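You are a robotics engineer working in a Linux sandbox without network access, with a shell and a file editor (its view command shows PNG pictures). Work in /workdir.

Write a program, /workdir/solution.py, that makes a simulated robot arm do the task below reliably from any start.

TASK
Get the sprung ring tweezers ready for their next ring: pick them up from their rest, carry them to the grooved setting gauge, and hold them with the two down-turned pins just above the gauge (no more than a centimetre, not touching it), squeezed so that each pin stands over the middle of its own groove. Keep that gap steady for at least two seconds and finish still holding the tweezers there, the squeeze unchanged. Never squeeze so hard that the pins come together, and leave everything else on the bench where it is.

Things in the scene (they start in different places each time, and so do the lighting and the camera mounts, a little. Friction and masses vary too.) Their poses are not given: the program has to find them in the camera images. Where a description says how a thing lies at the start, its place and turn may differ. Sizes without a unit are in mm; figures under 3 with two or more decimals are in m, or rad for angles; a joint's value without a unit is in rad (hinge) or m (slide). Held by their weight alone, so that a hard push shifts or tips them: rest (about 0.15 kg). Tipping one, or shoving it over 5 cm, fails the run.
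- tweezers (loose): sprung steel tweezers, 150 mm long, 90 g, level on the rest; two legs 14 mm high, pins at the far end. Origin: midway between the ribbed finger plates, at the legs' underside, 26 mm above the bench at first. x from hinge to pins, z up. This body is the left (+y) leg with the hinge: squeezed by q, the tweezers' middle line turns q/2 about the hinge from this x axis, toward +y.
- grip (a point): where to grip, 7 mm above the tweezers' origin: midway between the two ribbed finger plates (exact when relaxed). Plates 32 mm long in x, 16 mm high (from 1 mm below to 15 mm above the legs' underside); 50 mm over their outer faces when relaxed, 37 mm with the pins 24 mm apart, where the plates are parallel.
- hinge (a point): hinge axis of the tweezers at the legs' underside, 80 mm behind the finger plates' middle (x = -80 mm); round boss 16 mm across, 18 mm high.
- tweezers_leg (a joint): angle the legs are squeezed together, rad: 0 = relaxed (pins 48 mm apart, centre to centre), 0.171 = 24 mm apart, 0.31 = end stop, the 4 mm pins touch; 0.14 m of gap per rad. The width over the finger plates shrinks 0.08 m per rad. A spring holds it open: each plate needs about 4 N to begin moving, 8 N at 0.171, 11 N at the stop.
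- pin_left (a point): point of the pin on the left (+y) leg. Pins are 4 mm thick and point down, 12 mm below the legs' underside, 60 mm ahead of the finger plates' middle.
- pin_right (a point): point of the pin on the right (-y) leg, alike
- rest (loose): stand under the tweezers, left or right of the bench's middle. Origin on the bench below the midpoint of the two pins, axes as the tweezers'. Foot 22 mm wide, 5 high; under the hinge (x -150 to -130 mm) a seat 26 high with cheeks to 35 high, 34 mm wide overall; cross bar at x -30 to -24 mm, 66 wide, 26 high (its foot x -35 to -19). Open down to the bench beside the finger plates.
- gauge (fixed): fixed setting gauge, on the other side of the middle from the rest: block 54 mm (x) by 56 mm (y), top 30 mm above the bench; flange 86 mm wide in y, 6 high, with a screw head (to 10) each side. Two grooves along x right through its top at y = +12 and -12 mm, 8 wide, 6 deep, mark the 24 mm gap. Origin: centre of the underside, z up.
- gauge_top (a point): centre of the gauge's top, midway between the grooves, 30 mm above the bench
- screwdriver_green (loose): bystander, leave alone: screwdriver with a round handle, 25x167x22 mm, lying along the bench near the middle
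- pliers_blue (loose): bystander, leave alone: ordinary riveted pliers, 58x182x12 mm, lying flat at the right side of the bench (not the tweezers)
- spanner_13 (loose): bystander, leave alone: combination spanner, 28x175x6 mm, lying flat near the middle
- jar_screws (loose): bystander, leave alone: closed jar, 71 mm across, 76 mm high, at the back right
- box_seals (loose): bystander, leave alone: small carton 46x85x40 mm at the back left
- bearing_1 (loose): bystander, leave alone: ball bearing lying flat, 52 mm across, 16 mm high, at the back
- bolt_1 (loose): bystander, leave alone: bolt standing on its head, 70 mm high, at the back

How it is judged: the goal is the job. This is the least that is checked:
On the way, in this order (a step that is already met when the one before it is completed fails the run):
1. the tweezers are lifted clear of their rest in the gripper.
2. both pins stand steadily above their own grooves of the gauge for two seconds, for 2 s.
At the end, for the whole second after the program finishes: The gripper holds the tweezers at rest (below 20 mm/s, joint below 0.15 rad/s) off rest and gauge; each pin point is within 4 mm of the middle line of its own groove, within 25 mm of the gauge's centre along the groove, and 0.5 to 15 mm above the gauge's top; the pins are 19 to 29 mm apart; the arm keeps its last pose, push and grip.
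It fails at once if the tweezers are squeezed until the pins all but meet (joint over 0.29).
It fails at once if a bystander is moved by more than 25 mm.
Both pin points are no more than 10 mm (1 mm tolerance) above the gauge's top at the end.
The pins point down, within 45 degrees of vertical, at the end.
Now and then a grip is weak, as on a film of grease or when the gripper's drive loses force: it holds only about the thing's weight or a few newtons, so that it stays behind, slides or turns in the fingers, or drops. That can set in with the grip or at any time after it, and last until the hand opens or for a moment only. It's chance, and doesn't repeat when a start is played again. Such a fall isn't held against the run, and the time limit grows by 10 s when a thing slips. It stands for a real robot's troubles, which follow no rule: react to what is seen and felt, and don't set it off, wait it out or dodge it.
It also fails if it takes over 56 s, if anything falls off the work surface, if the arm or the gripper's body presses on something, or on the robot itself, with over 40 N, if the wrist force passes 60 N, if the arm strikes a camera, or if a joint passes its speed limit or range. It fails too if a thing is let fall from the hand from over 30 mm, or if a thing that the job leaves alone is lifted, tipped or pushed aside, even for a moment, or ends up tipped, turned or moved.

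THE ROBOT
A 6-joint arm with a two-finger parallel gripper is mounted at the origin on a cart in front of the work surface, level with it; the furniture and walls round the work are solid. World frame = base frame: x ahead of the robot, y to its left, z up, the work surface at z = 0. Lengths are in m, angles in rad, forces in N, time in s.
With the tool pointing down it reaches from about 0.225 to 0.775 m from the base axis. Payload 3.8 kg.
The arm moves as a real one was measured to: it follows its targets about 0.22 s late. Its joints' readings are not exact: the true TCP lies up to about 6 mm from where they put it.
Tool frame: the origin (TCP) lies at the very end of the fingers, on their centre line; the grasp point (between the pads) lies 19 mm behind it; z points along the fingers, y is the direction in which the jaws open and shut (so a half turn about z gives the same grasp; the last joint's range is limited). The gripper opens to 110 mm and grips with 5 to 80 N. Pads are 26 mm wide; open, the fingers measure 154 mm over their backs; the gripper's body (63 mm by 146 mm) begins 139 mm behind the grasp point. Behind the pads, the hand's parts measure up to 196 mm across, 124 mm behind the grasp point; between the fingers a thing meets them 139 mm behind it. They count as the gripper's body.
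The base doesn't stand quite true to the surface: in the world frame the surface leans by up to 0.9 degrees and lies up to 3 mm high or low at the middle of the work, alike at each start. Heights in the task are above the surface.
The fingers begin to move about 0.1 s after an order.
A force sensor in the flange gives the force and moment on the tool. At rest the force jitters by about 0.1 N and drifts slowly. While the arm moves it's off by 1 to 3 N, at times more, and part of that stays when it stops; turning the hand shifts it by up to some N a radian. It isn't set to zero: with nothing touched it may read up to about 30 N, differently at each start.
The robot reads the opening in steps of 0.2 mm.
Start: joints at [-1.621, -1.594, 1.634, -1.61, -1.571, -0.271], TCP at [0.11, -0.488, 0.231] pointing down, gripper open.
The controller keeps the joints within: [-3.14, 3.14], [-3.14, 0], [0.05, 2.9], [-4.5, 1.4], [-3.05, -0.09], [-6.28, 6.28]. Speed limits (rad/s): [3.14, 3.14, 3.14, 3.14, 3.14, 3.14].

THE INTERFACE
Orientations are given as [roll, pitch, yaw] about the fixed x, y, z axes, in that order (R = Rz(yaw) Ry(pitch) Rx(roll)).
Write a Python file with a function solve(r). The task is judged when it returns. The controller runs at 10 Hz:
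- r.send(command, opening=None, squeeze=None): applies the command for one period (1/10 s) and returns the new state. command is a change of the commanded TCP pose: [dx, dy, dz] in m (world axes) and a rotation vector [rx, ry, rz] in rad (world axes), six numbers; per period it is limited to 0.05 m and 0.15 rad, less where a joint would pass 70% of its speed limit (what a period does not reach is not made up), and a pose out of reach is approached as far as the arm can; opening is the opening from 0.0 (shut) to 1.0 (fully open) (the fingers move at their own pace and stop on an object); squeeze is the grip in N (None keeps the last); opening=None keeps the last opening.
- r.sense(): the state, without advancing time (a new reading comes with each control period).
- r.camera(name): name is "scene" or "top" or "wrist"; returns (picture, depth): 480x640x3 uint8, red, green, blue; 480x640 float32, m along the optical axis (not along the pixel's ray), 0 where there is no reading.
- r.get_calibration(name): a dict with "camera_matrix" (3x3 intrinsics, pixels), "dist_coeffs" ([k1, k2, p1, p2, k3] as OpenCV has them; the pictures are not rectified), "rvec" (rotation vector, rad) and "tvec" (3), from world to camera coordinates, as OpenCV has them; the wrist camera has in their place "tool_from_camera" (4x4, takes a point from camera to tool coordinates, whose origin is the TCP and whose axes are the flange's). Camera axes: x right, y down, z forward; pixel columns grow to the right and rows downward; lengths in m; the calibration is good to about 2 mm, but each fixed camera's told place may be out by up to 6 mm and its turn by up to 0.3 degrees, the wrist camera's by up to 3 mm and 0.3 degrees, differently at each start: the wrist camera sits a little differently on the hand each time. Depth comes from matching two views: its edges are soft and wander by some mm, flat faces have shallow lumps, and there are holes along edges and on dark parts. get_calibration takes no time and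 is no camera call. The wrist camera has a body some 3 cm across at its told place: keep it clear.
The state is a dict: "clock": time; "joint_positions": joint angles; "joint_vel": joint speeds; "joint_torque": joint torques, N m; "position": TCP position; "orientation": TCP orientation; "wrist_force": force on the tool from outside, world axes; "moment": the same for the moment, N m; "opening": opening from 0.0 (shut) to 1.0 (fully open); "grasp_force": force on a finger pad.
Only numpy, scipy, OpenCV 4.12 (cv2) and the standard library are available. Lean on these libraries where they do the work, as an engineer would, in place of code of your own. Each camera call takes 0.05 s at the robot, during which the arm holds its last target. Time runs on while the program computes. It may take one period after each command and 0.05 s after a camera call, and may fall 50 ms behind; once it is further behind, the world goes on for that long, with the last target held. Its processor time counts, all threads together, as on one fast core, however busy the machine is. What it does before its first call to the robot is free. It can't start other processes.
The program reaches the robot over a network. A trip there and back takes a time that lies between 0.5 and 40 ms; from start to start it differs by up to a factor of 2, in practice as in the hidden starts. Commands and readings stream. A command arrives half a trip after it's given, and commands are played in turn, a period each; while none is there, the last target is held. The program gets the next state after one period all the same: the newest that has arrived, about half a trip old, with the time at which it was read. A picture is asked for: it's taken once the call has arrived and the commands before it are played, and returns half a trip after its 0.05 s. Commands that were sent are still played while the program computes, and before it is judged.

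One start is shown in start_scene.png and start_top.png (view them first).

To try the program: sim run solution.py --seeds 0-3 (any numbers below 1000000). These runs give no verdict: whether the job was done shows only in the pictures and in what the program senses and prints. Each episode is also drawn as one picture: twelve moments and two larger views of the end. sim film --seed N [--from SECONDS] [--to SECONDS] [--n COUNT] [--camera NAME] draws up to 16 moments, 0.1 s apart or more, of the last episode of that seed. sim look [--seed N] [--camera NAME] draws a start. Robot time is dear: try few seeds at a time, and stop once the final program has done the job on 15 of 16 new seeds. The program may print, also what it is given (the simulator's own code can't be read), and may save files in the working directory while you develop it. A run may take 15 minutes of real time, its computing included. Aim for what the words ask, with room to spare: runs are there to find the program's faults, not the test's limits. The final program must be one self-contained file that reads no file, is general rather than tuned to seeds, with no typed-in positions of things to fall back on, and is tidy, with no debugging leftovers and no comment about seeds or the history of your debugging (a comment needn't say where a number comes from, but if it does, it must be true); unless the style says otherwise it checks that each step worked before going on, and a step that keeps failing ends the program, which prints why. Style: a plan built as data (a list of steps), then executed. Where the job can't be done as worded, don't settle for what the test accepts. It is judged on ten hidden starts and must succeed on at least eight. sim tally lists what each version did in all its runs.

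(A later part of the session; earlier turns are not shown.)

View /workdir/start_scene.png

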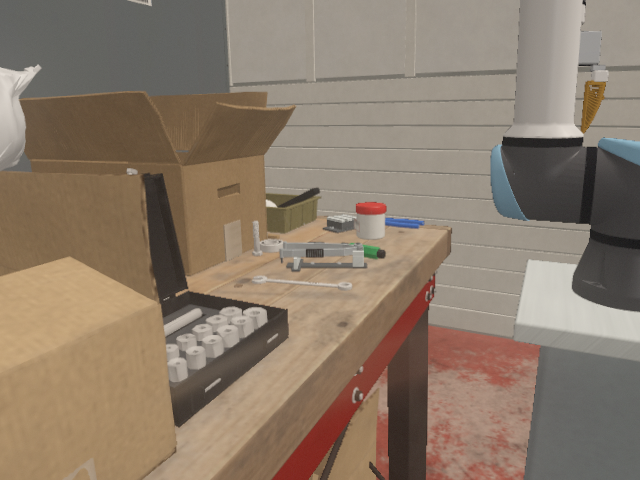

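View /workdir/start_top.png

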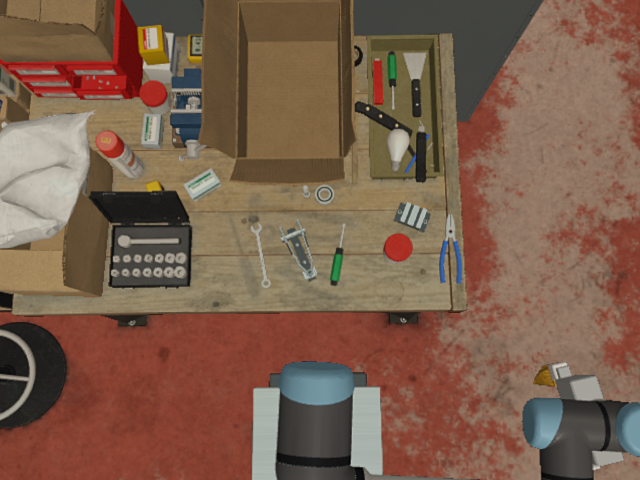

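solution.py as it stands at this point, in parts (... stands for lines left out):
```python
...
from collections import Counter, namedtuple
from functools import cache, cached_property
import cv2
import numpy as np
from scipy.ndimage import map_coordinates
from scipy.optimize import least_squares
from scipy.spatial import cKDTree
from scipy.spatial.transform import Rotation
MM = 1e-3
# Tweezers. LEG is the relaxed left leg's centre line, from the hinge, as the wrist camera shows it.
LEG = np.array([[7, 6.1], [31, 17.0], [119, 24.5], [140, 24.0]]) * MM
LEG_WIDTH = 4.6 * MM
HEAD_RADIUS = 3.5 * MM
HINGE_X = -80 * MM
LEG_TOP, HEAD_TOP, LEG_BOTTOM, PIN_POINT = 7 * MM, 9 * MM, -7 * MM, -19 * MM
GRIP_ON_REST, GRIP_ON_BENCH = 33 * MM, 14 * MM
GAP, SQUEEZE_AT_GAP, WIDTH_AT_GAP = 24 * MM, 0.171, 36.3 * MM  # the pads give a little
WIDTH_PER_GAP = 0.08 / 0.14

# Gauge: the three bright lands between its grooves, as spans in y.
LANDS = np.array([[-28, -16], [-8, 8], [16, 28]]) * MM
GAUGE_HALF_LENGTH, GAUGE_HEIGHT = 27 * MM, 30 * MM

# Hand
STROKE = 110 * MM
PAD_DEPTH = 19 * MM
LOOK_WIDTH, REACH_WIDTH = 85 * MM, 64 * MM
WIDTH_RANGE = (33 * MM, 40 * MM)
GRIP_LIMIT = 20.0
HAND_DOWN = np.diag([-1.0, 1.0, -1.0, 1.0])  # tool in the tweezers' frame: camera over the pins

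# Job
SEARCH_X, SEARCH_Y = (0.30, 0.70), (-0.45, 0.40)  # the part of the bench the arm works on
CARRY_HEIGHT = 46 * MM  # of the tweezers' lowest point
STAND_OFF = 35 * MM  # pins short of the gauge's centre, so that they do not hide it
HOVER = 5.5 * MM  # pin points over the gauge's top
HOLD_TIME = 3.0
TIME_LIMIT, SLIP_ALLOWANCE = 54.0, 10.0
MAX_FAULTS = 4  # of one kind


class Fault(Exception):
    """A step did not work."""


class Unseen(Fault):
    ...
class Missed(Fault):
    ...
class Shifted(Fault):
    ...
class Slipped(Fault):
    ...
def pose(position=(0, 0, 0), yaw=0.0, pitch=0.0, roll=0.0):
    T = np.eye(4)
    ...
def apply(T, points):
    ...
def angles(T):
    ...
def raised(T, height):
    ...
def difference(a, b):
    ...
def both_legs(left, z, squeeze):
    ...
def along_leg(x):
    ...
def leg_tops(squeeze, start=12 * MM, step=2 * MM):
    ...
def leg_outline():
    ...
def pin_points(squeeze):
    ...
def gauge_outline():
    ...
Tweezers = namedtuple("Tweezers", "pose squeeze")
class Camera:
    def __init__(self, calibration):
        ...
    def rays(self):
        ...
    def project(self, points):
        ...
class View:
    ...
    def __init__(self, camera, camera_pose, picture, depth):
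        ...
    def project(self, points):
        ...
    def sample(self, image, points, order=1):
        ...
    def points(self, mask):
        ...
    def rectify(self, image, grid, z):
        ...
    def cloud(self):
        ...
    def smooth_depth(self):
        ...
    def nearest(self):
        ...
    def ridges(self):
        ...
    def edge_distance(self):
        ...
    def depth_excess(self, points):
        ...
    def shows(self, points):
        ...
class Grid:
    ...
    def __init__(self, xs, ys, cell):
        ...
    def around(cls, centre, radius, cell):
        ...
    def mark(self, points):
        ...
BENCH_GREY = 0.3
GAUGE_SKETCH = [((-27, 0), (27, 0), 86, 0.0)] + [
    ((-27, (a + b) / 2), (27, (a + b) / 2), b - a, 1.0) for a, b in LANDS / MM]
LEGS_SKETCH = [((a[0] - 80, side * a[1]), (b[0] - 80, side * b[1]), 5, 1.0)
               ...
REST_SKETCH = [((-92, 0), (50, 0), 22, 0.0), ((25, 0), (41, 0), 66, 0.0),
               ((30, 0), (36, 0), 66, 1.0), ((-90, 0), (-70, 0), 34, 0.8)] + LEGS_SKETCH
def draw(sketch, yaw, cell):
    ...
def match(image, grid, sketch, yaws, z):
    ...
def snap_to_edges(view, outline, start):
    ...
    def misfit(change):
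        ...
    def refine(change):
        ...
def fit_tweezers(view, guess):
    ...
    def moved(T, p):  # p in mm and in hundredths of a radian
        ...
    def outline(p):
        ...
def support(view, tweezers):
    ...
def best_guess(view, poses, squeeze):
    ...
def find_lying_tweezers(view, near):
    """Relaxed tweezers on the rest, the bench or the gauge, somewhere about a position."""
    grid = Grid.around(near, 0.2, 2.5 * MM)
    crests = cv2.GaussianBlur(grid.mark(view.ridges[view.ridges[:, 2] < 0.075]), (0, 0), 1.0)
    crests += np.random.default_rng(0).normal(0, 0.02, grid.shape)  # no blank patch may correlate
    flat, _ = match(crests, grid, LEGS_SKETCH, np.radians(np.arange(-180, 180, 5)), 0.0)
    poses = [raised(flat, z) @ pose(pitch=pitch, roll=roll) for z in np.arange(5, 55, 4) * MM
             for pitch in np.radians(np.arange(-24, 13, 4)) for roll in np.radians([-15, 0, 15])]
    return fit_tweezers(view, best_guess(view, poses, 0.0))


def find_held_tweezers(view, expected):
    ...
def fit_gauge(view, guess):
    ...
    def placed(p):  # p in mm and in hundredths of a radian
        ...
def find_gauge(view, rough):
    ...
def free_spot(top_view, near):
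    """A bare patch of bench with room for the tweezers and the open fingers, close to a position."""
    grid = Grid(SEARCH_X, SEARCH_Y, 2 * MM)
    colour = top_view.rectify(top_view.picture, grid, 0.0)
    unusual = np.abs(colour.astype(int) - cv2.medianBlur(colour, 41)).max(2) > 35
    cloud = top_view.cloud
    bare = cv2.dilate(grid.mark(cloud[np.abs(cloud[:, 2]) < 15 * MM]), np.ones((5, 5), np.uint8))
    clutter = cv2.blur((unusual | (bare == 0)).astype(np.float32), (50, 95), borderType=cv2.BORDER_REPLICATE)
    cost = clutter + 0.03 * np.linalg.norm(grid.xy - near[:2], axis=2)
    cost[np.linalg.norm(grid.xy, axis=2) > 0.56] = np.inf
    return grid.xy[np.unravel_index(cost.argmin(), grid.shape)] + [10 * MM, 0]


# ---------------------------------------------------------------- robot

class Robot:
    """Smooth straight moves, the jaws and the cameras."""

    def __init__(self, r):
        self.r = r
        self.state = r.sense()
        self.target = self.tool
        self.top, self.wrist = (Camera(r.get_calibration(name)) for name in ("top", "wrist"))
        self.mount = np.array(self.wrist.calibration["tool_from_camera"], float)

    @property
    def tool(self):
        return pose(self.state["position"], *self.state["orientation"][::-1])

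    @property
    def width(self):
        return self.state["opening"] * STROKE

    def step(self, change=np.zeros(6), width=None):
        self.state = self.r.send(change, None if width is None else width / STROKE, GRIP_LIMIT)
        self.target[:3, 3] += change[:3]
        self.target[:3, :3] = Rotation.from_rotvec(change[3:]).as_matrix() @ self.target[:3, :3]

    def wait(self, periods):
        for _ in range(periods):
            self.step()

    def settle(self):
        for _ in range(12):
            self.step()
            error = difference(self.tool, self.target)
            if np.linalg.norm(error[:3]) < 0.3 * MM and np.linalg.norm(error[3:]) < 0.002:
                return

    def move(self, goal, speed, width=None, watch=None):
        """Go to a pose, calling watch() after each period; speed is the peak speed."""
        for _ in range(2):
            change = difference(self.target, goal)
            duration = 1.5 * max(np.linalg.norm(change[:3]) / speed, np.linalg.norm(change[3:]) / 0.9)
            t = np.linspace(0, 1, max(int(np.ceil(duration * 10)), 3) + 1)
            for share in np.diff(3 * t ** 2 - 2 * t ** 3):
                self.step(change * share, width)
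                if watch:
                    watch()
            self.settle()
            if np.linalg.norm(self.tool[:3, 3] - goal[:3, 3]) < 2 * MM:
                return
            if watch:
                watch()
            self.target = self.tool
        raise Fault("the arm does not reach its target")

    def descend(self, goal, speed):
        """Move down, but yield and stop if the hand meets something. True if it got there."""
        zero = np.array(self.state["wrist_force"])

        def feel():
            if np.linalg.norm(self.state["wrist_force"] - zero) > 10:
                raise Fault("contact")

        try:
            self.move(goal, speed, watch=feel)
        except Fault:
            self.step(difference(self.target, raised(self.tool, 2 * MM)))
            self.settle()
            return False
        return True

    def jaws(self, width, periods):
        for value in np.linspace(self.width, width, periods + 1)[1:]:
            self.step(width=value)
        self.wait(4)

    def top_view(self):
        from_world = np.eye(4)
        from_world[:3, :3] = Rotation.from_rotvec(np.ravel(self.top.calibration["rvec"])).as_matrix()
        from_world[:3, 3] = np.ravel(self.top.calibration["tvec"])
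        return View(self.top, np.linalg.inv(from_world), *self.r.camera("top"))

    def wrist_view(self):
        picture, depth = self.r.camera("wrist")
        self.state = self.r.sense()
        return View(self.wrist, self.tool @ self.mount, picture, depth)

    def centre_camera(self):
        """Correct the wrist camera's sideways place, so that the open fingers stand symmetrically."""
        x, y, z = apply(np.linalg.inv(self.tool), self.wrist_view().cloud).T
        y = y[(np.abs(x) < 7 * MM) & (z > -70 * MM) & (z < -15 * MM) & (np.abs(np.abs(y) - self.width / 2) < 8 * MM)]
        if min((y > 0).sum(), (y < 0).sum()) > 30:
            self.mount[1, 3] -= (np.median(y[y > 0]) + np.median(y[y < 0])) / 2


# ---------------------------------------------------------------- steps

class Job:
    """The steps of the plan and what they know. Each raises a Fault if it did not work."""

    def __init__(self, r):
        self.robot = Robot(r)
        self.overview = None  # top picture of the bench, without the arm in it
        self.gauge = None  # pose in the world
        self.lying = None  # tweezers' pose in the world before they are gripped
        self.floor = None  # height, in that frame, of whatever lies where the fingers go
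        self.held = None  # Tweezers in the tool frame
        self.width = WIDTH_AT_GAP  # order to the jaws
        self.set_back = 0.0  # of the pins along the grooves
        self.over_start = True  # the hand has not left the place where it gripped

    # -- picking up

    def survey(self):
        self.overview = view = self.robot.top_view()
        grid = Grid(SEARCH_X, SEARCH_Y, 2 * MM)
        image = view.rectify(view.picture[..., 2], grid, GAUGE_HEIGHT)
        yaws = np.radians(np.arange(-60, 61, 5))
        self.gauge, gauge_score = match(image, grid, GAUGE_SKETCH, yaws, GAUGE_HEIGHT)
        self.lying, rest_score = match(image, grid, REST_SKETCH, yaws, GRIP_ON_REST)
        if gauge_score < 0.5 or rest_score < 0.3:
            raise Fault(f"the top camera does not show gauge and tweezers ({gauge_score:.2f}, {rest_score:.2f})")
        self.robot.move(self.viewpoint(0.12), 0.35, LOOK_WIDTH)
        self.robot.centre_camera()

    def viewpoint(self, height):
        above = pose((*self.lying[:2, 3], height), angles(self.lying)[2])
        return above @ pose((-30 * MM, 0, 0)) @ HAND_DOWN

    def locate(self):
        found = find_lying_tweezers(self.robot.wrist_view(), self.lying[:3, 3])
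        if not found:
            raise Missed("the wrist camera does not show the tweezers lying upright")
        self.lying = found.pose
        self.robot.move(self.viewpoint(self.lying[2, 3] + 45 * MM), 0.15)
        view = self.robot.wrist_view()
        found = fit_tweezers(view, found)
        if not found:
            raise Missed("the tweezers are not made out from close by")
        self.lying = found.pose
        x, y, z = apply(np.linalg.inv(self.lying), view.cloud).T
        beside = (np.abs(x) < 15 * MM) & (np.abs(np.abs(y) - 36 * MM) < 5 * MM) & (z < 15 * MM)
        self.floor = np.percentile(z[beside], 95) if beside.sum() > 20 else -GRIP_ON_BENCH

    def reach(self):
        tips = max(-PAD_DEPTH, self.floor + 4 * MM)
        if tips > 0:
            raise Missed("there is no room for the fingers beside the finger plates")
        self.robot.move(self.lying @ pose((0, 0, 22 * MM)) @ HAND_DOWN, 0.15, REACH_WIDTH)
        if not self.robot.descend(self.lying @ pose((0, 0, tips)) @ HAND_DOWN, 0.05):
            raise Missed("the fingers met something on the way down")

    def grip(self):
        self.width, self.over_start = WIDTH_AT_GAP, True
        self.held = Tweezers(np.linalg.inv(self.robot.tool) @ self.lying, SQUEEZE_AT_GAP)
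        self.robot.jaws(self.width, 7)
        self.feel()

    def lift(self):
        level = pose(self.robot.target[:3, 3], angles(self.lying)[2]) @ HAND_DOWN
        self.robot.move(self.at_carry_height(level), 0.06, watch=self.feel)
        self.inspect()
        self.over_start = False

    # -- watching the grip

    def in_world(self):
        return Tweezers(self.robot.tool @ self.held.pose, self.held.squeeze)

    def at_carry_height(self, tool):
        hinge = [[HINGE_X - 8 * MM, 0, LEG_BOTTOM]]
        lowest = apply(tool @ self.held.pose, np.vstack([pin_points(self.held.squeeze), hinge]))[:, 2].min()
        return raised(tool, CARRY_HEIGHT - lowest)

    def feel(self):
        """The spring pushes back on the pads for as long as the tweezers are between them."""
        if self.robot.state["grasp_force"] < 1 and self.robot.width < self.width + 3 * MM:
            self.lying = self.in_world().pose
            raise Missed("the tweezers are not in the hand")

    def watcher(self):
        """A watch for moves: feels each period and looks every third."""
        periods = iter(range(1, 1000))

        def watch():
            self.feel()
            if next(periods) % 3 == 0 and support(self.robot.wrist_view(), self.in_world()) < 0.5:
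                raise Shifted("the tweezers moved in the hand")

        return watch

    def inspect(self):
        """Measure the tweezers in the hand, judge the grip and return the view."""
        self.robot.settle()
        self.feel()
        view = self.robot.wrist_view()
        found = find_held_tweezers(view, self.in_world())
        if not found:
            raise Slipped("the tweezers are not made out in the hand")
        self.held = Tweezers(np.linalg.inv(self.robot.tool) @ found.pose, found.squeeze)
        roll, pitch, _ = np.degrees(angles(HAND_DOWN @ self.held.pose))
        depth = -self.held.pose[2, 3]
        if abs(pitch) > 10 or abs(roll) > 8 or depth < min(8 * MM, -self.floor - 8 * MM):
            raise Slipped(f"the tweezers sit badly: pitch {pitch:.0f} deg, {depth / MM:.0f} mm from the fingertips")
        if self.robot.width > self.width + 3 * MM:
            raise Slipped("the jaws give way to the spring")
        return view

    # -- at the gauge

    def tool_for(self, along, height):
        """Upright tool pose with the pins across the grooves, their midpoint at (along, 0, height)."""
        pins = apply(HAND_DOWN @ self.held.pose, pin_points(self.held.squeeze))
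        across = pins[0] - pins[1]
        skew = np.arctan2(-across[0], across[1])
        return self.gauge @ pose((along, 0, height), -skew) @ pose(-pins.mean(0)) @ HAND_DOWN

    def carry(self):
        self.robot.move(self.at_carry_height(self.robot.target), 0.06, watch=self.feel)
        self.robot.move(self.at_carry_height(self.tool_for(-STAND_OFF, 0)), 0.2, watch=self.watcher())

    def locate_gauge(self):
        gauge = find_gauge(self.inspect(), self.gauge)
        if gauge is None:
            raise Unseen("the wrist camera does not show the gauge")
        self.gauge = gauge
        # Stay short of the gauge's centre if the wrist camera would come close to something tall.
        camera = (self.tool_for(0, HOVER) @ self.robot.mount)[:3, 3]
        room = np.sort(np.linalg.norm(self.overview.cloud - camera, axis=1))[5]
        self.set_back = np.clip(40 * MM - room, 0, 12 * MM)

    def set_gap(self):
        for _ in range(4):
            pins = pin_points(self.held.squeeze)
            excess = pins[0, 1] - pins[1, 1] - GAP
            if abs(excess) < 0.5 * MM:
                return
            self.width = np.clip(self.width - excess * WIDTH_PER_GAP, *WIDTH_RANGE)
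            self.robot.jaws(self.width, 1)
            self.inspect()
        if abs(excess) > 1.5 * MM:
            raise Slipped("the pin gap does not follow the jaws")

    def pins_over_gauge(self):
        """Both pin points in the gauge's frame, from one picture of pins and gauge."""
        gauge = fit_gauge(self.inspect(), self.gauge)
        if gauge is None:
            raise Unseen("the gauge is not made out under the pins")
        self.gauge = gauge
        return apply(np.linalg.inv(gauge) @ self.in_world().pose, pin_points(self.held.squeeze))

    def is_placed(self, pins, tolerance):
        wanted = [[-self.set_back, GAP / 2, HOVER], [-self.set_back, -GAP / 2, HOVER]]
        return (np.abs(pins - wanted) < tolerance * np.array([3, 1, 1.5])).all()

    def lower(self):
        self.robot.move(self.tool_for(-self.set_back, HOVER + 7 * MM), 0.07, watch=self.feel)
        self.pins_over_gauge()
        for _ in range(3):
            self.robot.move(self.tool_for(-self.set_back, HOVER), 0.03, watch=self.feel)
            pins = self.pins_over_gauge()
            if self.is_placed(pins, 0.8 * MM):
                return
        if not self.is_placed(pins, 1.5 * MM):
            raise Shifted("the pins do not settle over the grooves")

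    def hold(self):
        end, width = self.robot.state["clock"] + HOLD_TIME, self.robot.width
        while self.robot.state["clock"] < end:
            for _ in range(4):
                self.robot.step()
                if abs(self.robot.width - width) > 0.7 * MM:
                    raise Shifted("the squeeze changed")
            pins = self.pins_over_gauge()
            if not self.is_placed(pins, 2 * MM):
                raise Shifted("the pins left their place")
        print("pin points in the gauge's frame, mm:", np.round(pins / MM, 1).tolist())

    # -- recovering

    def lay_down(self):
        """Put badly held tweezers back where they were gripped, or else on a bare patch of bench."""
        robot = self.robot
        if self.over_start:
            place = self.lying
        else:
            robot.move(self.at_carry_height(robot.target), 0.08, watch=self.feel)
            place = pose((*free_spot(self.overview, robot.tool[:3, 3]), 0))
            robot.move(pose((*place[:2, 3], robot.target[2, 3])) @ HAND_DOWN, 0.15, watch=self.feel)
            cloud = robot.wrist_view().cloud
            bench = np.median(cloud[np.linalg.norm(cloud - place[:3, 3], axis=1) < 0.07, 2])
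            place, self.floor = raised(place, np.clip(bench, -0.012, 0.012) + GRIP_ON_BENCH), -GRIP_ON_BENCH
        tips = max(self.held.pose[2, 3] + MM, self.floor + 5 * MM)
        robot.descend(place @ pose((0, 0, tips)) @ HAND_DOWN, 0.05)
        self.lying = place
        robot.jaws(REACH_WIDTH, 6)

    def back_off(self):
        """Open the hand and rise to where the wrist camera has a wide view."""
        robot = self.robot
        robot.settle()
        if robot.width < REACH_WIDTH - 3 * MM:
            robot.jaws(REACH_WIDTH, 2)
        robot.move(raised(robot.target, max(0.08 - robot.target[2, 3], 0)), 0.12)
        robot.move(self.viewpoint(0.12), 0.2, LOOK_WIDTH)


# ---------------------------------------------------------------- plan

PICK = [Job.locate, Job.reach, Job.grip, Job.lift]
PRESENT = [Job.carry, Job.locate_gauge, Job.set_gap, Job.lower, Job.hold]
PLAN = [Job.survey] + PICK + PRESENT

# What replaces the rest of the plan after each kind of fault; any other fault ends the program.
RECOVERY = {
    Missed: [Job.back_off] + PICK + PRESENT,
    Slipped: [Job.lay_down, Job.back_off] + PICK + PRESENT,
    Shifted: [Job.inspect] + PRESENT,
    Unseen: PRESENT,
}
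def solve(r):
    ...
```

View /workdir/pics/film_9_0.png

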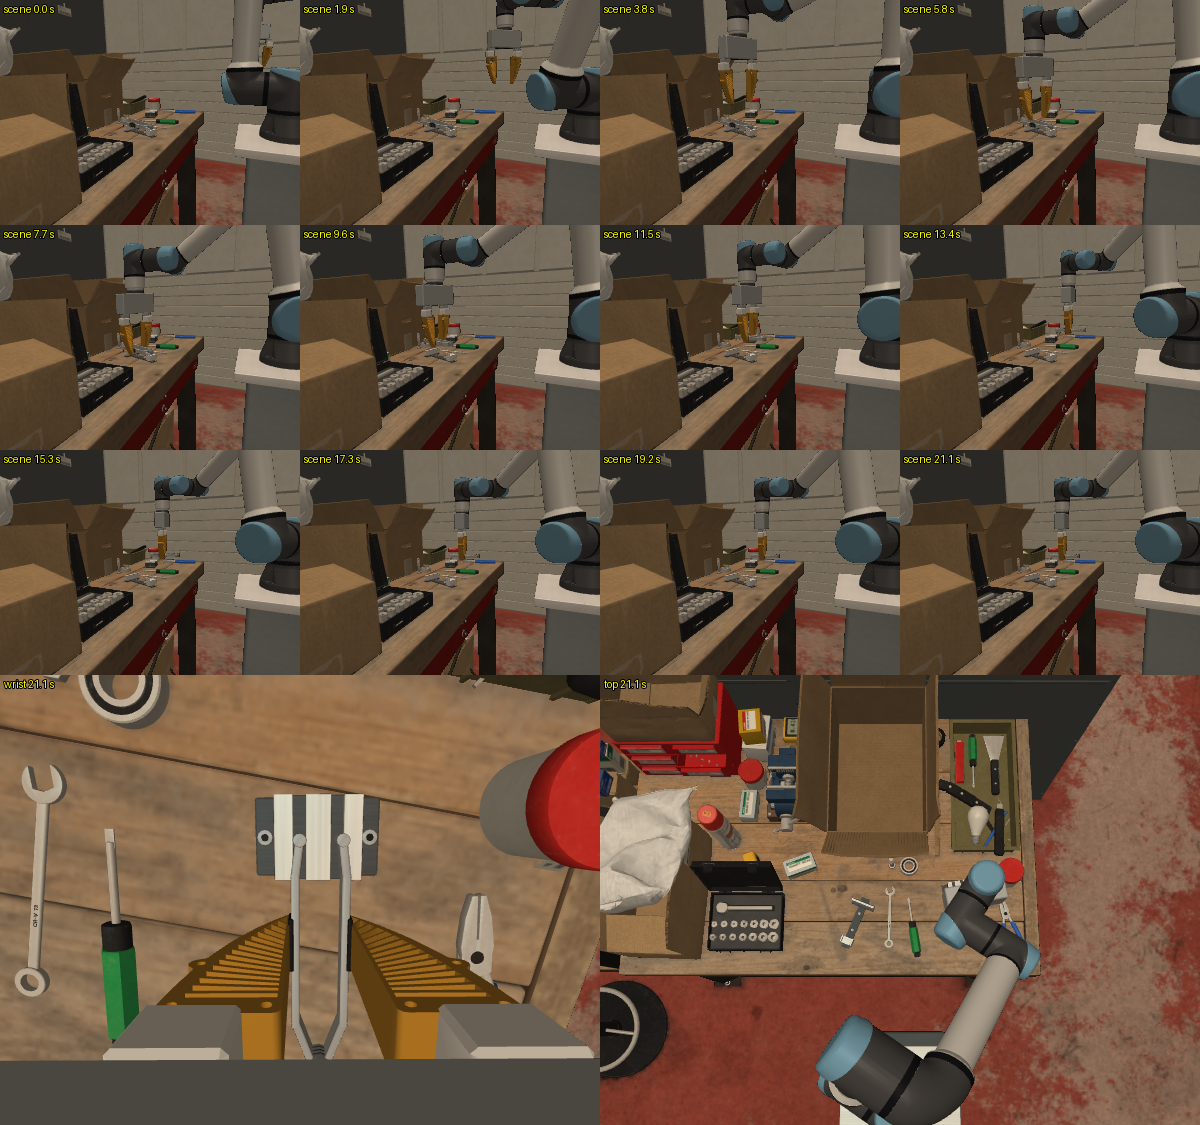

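```bash
cd /workdir; sed -i 's/0.171, 36.3 \* MM/0.171, 35.7 * MM/' solution.py
python3 - <<'E'
import pickle
from solution import *
for f in('p1','p2'):
  D=pickle.load(open(f'd/{f}.pkl','rb'))
  for k in D:
    (im,d),s,c=D[k]; tool=pose(s['position'],*s['orientation'][::-1]); C=View(Camera(c),tool@c['tool_from_camera'],im,d).cloud
    C=C[(C[:,2]>.15)&(C[:,0]>.58)]
    if len(C): print(f,k,len(C),C[np.argsort(C[:,0])[:30:10]].round(3).tolist())
E
cat > h1.py <<'E'
def drop_mid(job):
    rb=job.robot; a=rb.target.copy(); b=job.at_carry_height(job.tool_for(-STAND_OFF,0))
    d=difference(a,b)*FR; a[:3,3]+=d[:3]; rb.move(a,.2)
    for w in (.045,.052,.056): rb.step(width=w)
    rb.wait(2); rb.step(width=job.width); rb.wait(3)
FR=.5
HOOK['carry']=drop_mid
E
python3 mk.py h1.py; sim run dev.py --seeds 1-2
cat > h2.py <<'E'
def turn(job):
    rb=job.robot; t=rb.target.copy(); rb.move(job.tool_for(0,.01)@pose((0,0,0)),.05)
    rb.move(pose((0,.012,0))@job.tool_for(0,.005),.05); rb.move(pose((0,.012,0))@job.tool_for(0,-.019),.02); rb.move(raised(rb.target,.03),.05)
HOOK['hold']=turn
E
python3 mk.py h2.py; sim run dev.py --seeds 3
```

```text
seed 1: ran (30.91 s, 0.43 s of it while the program computed)
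  peaks (forces smoothed over 0.04 s; joint_speed as a share of its limit): {'wrist_N': 1.24, 'joint_speed': 0.25}
  printed:
    2.8 survey [ 476. -144.   33.    0.    0.  -15.] [546. 142.  30.   0.   0.   5.] mount 8.6 
    4.0 locate [ 479.2 -155.2   36.7   -1.    -0.5  -15.9] floor -0.03029441619005008 minfit 1.00
    8.9 lift [-1.5 -0.1 19.1 -0.  -0.3 -0.2] gap 24.2 w 35.9 F 8.0 minfit 1.00
    11.6 s, carry: the tweezers are not in the hand
    15.7 locate [469.7   8.9  19.6 -12.1  -6.9 -23.9] floor -0.007618275194641859 minfit 0.99
    20.8 lift [-1.6 -0.1  3.9 -0.1 -0.7 -0.7] gap 24.6 w 35.9 F 7.9 minfit 1.00
    23.1 locate_gauge [550.8 131.5  33.    0.    0.    4.3] back 0.0 minfit 1.00
    23.8 set_gap [-1.7 -0.1  3.9  0.2 -0.5 -0.6] gap 24.2 w 35.6 F 8.0 minfit 1.00
    pin points in the gauge's frame, mm: [[-0.0, 12.2, 5.5], [0.1, -12.3, 5.6]]
    done after 29.6 s
seed 2: ran (31.22 s, 0.19 s of it while the program computed)
  peaks (forces smoothed over 0.04 s; joint_speed as a share of its limit): {'wrist_N': 1.24, 'joint_speed': 0.36}
  printed:
    4.0 survey [466. 208.  33.   0.   0. -20.] [546. -88.  30.   0.   0. -20.] mount 11.4 
    5.2 locate [460.7 203.6  32.8  -0.6  -0.8 -18.8] floor -0.029768129538607833 minfit 1.00
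    10.2 lift [-2.3  0.1 18.9 -0.4 -0.5 -0.1] gap 24.4 w 35.9 F 8.1 minfit 1.00
    12.7 s, carry: the tweezers are not in the hand
    16.8 locate [465.8  82.5  14.5  -0.9  -5.4  -9.1] floor -0.012063937723857204 minfit 1.00
    22.0 lift [-1.9  0.2  7.7 -0.4 -0.3 -0.2] gap 24.4 w 35.9 F 8.1 minfit 1.00
    24.3 locate_gauge [541.  -92.9  32.9   0.    0.  -20.3] back 0.0 minfit 0.98
    24.3 set_gap [-1.9  0.1  7.7 -0.1 -0.4 -0. ] gap 24.3 w 35.9 F 8.1 
    pin points in the gauge's frame, mm: [[-0.1, 12.2, 5.3], [-0.1, -12.4, 5.4]]
    done after 29.9 s
seed 1 drawn, picture: /workdir/pics/film_11_1.png
seed 2 drawn, picture: /workdir/pics/film_11_2.png
2 run
seed 3: ran (44.51 s, 0.33 s of it while the program computed)
  peaks (forces smoothed over 0.04 s; joint_speed as a share of its limit): {'wrist_N': 5.39, 'joint_speed': 0.19}
  printed:
    3.0 survey [ 500. -238.   33.    0.    0.    5.] [558.  62.  30.   0.   0. -15.] mount 11.2 
    4.1 locate [ 498.9 -234.4   36.2   -1.    -0.     3.9] floor -0.030050864895329262 minfit 1.00
    9.1 lift [-1.6  0.4 19.7 -0.3 -0.4  0. ] gap 24.4 w 35.9 F 7.9 minfit 1.00
    13.0 locate_gauge [562.1  64.7  32.6   0.    0.  -15.5] back 2.3 minfit 1.00
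    13.0 set_gap [-1.6  0.3 19.7 -0.4 -0.4  0.1] gap 24.5 w 35.9 F 7.9 
    21.7 s, hold: the tweezers sit badly: pitch -14 deg, 20 mm from the fingertips
    30.7 locate [460.5 150.1  14.7  -0.8  -5.3  -0.3] floor -0.012376631581853415 minfit 1.00
    36.0 lift [-1.9  0.4  8.4 -0.5 -0.5 -0. ] gap 24.4 w 35.9 F 7.9 minfit 1.00
    37.6 locate_gauge [562.   64.6  32.7   0.    0.  -15.5] back 4.5 minfit 1.00
    37.6 set_gap [-1.8  0.4  8.4 -0.3 -0.5 -0. ] gap 24.4 w 35.9 F 7.9 
    pin points in the gauge's frame, mm: [[-4.6, 12.2, 5.6], [-4.5, -12.6, 5.7]]
    done after 43.2 s
seed 3 drawn, picture: /workdir/pics/film_12_3.png
1 run
```

View /workdir/pics/film_11_1.png

View /workdir/pics/film_12_3.png

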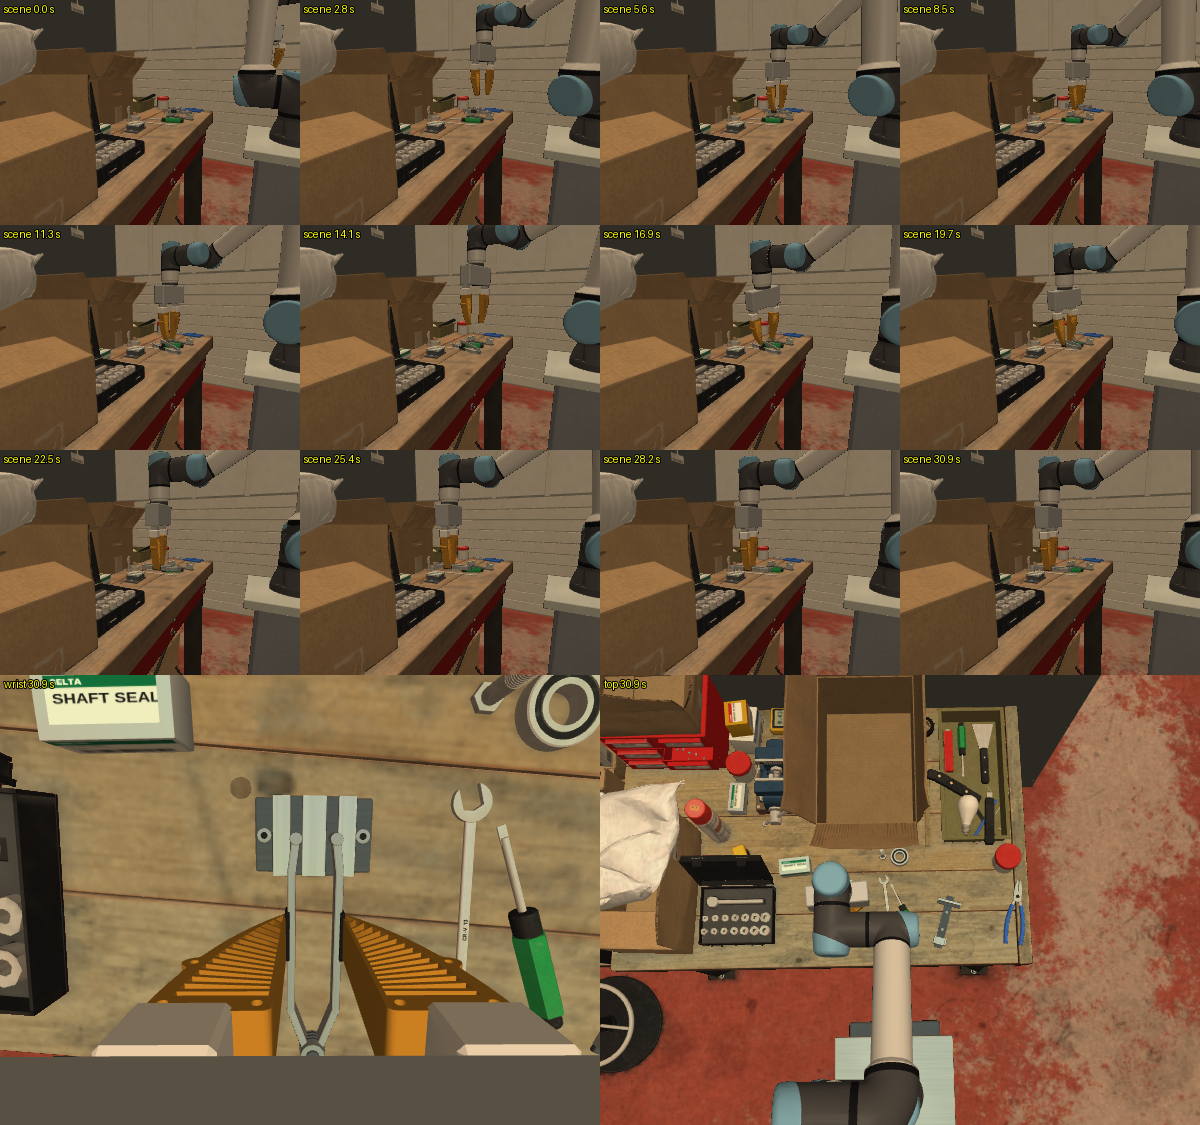

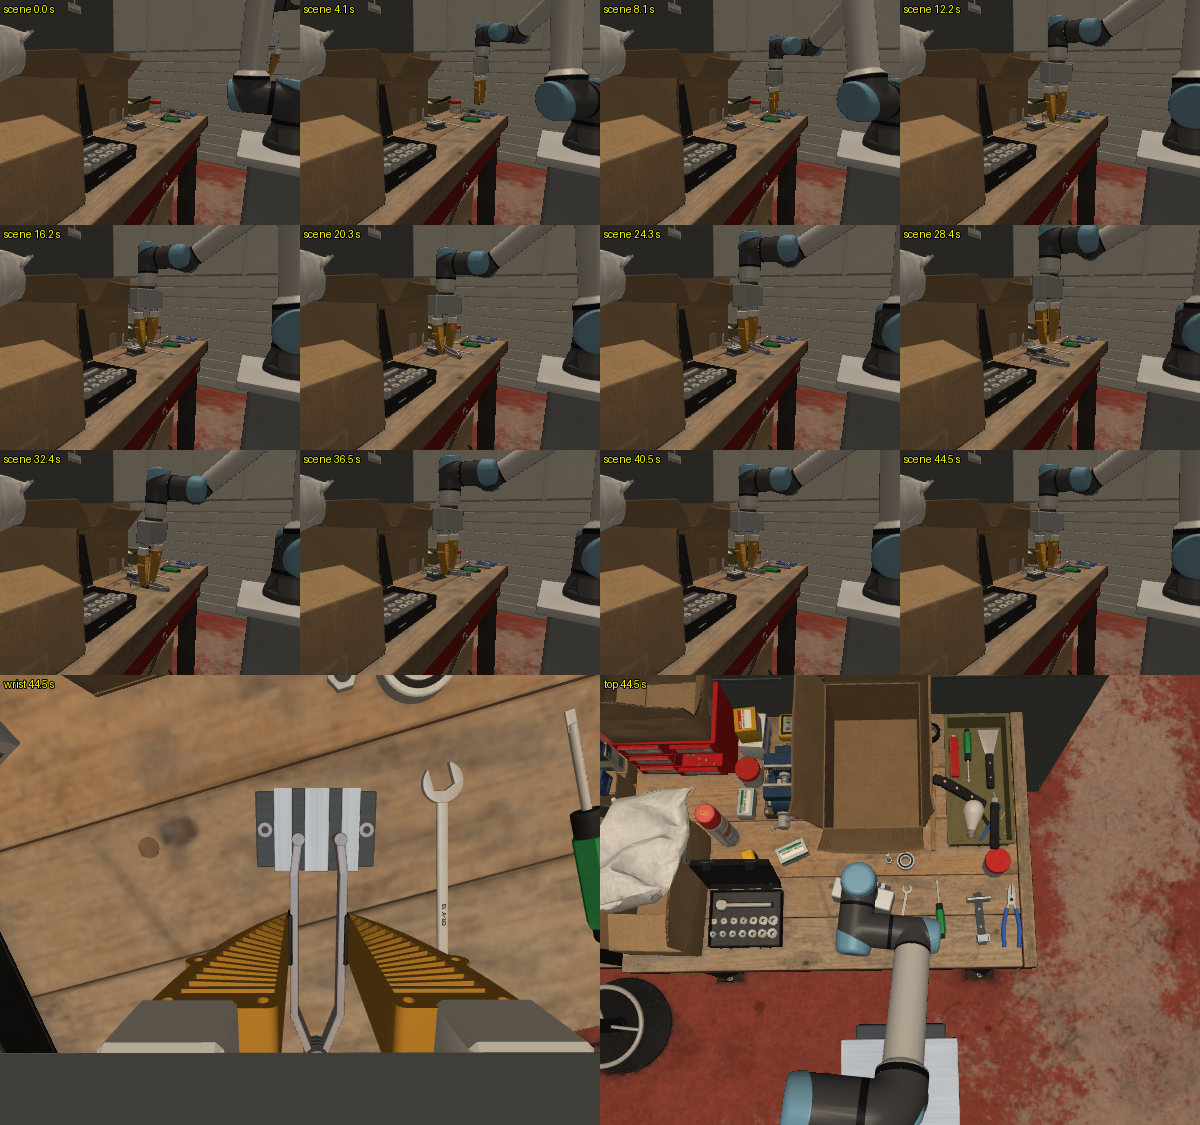

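```bash
cd /workdir; python3 - <<'E'
s=open('solution.py').read()
def rep(a,b):
    global s
    assert s.count(a)==1,a
    s=s.replace(a,b)
rep("MAX_FAULTS = 4  # of one kind","CAMERA_ROOM = 35 * MM  # from the wrist camera's centre to anything tall\nMAX_FAULTS = 5  # of one kind")
rep("WIDTH_PER_GAP = 0.08 / 0.14","WIDTH_PER_RAD, GAP_PER_RAD = 0.08, 0.14")
rep("excess * WIDTH_PER_GAP","excess * WIDTH_PER_RAD / GAP_PER_RAD")
rep("Grid.around(near, 0.2, 2.5 * MM)","Grid.around(near, 0.24, 2.5 * MM)")
rep('''        self.over_start = True  # the hand has not left the place where it gripped
''','''        self.over_start = True  # the hand has not left the place where it gripped
        self.last_felt = None  # tweezers' pose in the world when the pads last felt them
        self.shifts = 0  # since the last grip

    def crowding(self, tool):
        """By how much the wrist camera would come too close to something tall."""
        tall = self.overview.cloud[self.overview.cloud[:, 2] > 0.2, :2]
        distance = np.linalg.norm(tall - (tool @ self.robot.mount)[:2, 3], axis=1)
        return max(CAMERA_ROOM - np.sort(distance)[5], 0.0) if len(distance) > 5 else 0.0
''')
rep('''        self.robot.move(self.lying @ pose((0, 0, 22 * MM)) @ HAND_DOWN, 0.15, REACH_WIDTH)
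        if not self.robot.descend(self.lying @ pose((0, 0, tips)) @ HAND_DOWN, 0.05):
''','''        # Grip a little towards the hinge: the tweezers move that way as they are squeezed.
        back = np.clip(self.crowding(self.lying @ HAND_DOWN), 3 * MM, 8 * MM)
        self.robot.move(self.lying @ pose((-back, 0, 22 * MM)) @ HAND_DOWN, 0.15, REACH_WIDTH)
        if not self.robot.descend(self.lying @ pose((-back, 0, tips)) @ HAND_DOWN, 0.05):
''')
rep("self.width, self.over_start = WIDTH_AT_GAP, True","self.width, self.over_start, self.last_felt, self.shifts = WIDTH_AT_GAP, True, self.lying, 0")
rep('''        self.inspect()
        self.over_start = False
''','''        self.inspect()
''')
rep('''        if self.robot.state["grasp_force"] < 1 and self.robot.width < self.width + 3 * MM:
            self.lying = self.in_world().pose
            raise Missed("the tweezers are not in the hand")
''','''        if self.robot.state["grasp_force"] < TOUCH:
            raise Shifted("the pads do not feel the tweezers")
        self.last_felt = self.in_world().pose
''')
rep("GRIP_LIMIT = 20.0","GRIP_LIMIT, TOUCH = 20.0, 0.3  # forces on a pad")
rep('''        self.feel()
        view = self.robot.wrist_view()
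        found = find_held_tweezers(view, self.in_world())
''','''        if all(self.robot.step()["grasp_force"] < TOUCH for _ in range(3)):
            self.lying = self.last_felt
            raise Missed("the tweezers are not in the hand")
        view = self.robot.wrist_view()
        squeeze = max(SQUEEZE_AT_GAP - (self.robot.width - WIDTH_AT_GAP) / WIDTH_PER_RAD, 0.0)
        found = find_held_tweezers(view, Tweezers(self.in_world().pose, squeeze))
''')
rep('''.as_matrix() @ self.target[:3, :3]
''','''.as_matrix() @ self.target[:3, :3]
        return self.state
''')
rep('''0.06, watch=self.feel)
        self.robot.move(self.at_carry_height(self.tool_for''','''0.06, watch=self.feel)
        self.over_start = False
        self.robot.move(self.at_carry_height(self.tool_for''')
rep('''        # Stay short of the gauge's centre if the wrist camera would come close to something tall.
        camera = (self.tool_for(0, HOVER) @ self.robot.mount)[:3, 3]
        room = np.sort(np.linalg.norm(self.overview.cloud - camera, axis=1))[5]
        self.set_back = np.clip(40 * MM - room, 0, 12 * MM)
''','''        self.set_back = min(self.crowding(self.tool_for(0, HOVER)), 14 * MM)
''')
rep("# of the pins along the grooves","# of the pins along the grooves, to keep the wrist camera clear")
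rep('''        end, width = self.robot.state["clock"] + HOLD_TIME, self.robot.width
        while self.robot.state["clock"] < end:
            for _ in range(4):
''','''        first = self.pins_over_gauge()
        end, width = self.robot.state["clock"] + HOLD_TIME, self.robot.width
        while self.robot.state["clock"] < end:
            for _ in range(3):
''')
rep("if not self.is_placed(pins, 2 * MM):","if not self.is_placed(pins, 2 * MM) or np.abs(pins - first).max() > 1.5 * MM:")
rep("HOLD_TIME = 3.0","HOLD_TIME = 2.6")
rep('''    # -- recovering
''','''    # -- recovering

    def recheck(self):
        self.inspect()
        self.shifts += 1
        if self.shifts > 2:
            raise Slipped("the tweezers keep moving in the hand")
''')
rep("Shifted: [Job.inspect]","Shifted: [Job.recheck]")
rep('''            robot.move(pose((*place[:2, 3], robot.target[2, 3])) @ HAND_DOWN, 0.15, watch=self.feel)
''','''            # Come down on an arc about the hinge's place, so that dangling tweezers end upright.
            arc = [pose((HINGE_X * (1 - np.cos(a)), 0, -HINGE_X * np.sin(a) - PAD_DEPTH)) @ HAND_DOWN
                   for a in np.radians([75, 40])]
            above = place @ arc[0]
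            above[2, 3] = max(robot.target[2, 3], above[2, 3])
            robot.move(above, 0.15, watch=self.feel)
''')
rep('''GRIP_ON_BENCH), -GRIP_ON_BENCH
''','''GRIP_ON_BENCH), -GRIP_ON_BENCH
            for waypoint in arc:
                if (place @ waypoint)[2, 3] < robot.target[2, 3]:
                    robot.descend(place @ waypoint, 0.08)
''')
open('solution.py','w').write(s)
E
python3 mk.py; sim run dev.py --seeds 10-17 | grep -v -e drawn
```

```text
seed 10: ran (22.03 s, 0.27 s of it while the program computed)
  peaks (forces smoothed over 0.04 s; joint_speed as a share of its limit): {'wrist_N': 1.33, 'joint_speed': 0.33}
  printed:
    4.3 survey [544. 234.  33.   0.   0. -15.] [ 570. -100.   30.    0.    0.   15.] mount 9.0 
    5.5 locate [545.3 228.8  32.9  -0.5  -0.9 -15.9] floor -0.031009139476139626 minfit 1.00
    10.8 lift [ 0.9  0.1 18.7 -0.1 -0.3 -0. ] gap 24.4 w 35.9 F 8.3 minfit 1.00
    15.1 locate_gauge [ 571.  -106.    32.1    0.     0.    15.7] back 0.0 minfit 1.00
    15.1 set_gap [ 0.7  0.2 18.8 -0.1 -0.3 -0.1] gap 24.3 w 35.9 F 8.2 
    pin points in the gauge's frame, mm: [[-0.1, 12.5, 5.4], [-0.2, -12.2, 5.4]]
    done after 20.7 s
seed 11: ran (20.34 s, 0.33 s of it while the program computed)
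  peaks (forces smoothed over 0.04 s; joint_speed as a share of its limit): {'wrist_N': 1.18, 'joint_speed': 0.27}
  printed:
    3.0 survey [494. -80.  33.   0.   0. -15.] [520. 210.  30.   0.   0. -15.] mount 11.5 
    4.1 locate [500.7 -81.3  35.9  -1.2  -0.5 -13.7] floor -0.031055560469159166 minfit 0.98
    9.2 lift [ 1.4 -0.1 18.7  0.4 -0.3 -0.3] gap 24.3 w 35.9 F 8.3 minfit 0.98
    13.2 locate_gauge [528.2 210.6  32.4   0.    0.  -13.7] back 0.0 minfit 1.00
    13.2 set_gap [ 1.4 -0.1 18.7  0.2 -0.3 -0.3] gap 24.4 w 35.9 F 8.3 
    pin points in the gauge's frame, mm: [[0.1, 12.3, 5.6], [0.2, -12.4, 5.5]]
    done after 19.0 s
seed 12: ran (22.12 s, 0.29 s of it while the program computed)
  peaks (forces smoothed over 0.04 s; joint_speed as a share of its limit): {'wrist_N': 1.31, 'joint_speed': 0.38}
  printed:
    4.2 survey [466. 264.  33.   0.   0. -15.] [ 498. -124.   30.    0.    0.   10.] mount 10.6 
    5.4 locate [467.  257.2  35.   -0.5  -0.8 -16.1] floor -0.02975177202606311 minfit 1.00
    10.5 lift [ 0.9  0.1 19.  -0.1 -0.3  0. ] gap 24.3 w 35.9 F 8.1 minfit 1.00
    15.2 locate_gauge [ 499.1 -132.5   34.7    0.     0.    11.6] back 0.0 minfit 1.00
    15.2 set_gap [ 0.8  0.1 18.9 -0.7 -0.4  0.1] gap 24.4 w 35.9 F 8.0 
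    pin points in the gauge's frame, mm: [[0.0, 12.5, 5.4], [0.0, -12.1, 5.4]]
    done after 20.8 s
seed 13: ran (20.07 s, 0.36 s of it while the program computed)
  peaks (forces smoothed over 0.04 s; joint_speed as a share of its limit): {'wrist_N': 1.26, 'joint_speed': 0.26}
  printed:
    2.9 survey [470. -98.  33.   0.   0. -10.] [584. 194.  30.   0.   0. -20.] mount 12.3 
    4.0 locate [ 461.2 -105.9   37.    -1.1   -0.6  -11. ] floor -0.029462675735820523 minfit 1.00
    9.1 lift [ 1.1 -0.2 19.   0.  -0.4 -0.3] gap 24.3 w 35.9 F 8.2 minfit 1.00
    13.2 locate_gauge [578.7 187.   34.5   0.    0.  -22.8] back 0.0 minfit 1.00
    13.2 set_gap [ 1.2 -0.2 18.9 -0.4 -0.4 -0.3] gap 24.3 w 35.9 F 8.2 
    pin points in the gauge's frame, mm: [[0.0, 12.1, 5.4], [-0.0, -12.4, 5.4]]
    done after 18.8 s
seed 14: ran (30.59 s, 0.36 s of it while the program computed)
  peaks (forces smoothed over 0.04 s; joint_speed as a share of its limit): {'wrist_N': 18.77, 'joint_speed': 0.25}
  printed:
    3.3 survey [530. -58.  33.   0.   0.  15.] [600. 256.  30.   0.   0.  10.] mount 11.3 
    4.4 locate [531.1 -67.   36.8  -1.   -0.1  16.5] floor -0.030807817370029633 minfit 1.00
    9.6 lift [ 4.7 -0.  19.   0.1 -0.5  0.1] gap 24.5 w 35.9 F 8.4 minfit 1.00
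    13.4 locate_gauge [604.1 247.1  33.6   0.    0.   10. ] back 0.0 minfit 1.00
    14.2 set_gap [ 4.7 -0.1 19.  -0.  -0.4 -0. ] gap 23.9 w 35.6 F 8.5 minfit 0.99
    pin points in the gauge's frame, mm: [[0.8, 12.2, 7.1], [0.8, -12.0, 7.2]]
    done after 29.2 s
seed 15: ran (21.76 s, 0.47 s of it while the program computed)
  peaks (forces smoothed over 0.04 s; joint_speed as a share of its limit): {'wrist_N': 1.22, 'joint_speed': 0.36}
  printed:
    4.0 survey [454. 200.  33.   0.   0. -20.] [ 504. -188.   30.    0.    0.   -5.] mount 8.2 
    5.2 locate [456.2 193.   35.6  -0.6  -0.6 -20.9] floor -0.03022344673899608 minfit 0.98
    10.3 lift [ 1.   0.2 19.   0.1 -0.3 -0.1] gap 24.4 w 35.9 F 8.2 minfit 0.99
    14.7 locate_gauge [ 502.6 -193.8   35.2    0.     0.    -7.1] back 0.0 minfit 1.00
    14.7 set_gap [ 1.1  0.1 18.9 -0.2 -0.3 -0. ] gap 24.3 w 35.9 F 8.2 
    pin points in the gauge's frame, mm: [[-0.1, 12.3, 5.5], [-0.1, -12.2, 5.5]]
    done after 20.5 s
seed 16: ran (20.93 s, 0.32 s of it while the program computed)
  peaks (forces smoothed over 0.04 s; joint_speed as a share of its limit): {'wrist_N': 1.16, 'joint_speed': 0.22}
  printed:
    2.6 survey [ 484. -236.   33.    0.    0.  -15.] [530. 114.  30.   0.   0. -10.] mount 10.6 
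    3.7 locate [ 486.7 -232.5   37.5   -1.3   -0.4  -15.9] floor -0.03056574199236308 minfit 1.00
    8.8 lift [ 1.4  0.2 19.3  0.1 -0.3 -0. ] gap 24.4 w 35.9 F 8.3 minfit 1.00
    13.1 locate_gauge [535.2 118.4  33.3   0.    0.  -10.3] back 0.0 minfit 1.00
    13.9 set_gap [ 1.3  0.1 19.4 -0.1 -0.3 -0. ] gap 23.9 w 35.6 F 8.4 minfit 1.00
    pin points in the gauge's frame, mm: [[0.1, 12.2, 5.5], [0.0, -11.9, 5.4]]
    done after 19.6 s
seed 17: ran (21.82 s, 0.25 s of it while the program computed)
  peaks (forces smoothed over 0.04 s; joint_speed as a share of its limit): {'wrist_N': 1.26, 'joint_speed': 0.32}
  printed:
    3.8 survey [524. 134.  33.   0.   0.  -5.] [ 540. -166.   30.    0.    0.    5.] mount 10.6 
    5.0 locate [533.5 126.8  36.1  -1.2  -0.7  -6.2] floor -0.03047150648492024 minfit 1.00
    10.2 lift [ 6.   0.  19.2  0.2 -0.3 -0.2] gap 24.5 w 35.9 F 8.3 minfit 1.00
    14.1 locate_gauge [ 548.5 -172.3   35.5    0.     0.     5.1] back 0.0 minfit 0.99
    14.9 set_gap [ 5.9  0.1 19.1  0.1 -0.4 -0.2] gap 24.0 w 35.6 F 8.4 minfit 1.00
    pin points in the gauge's frame, mm: [[-0.0, 12.0, 5.6], [0.0, -12.3, 5.5]]
    done after 20.5 s
8 run
```

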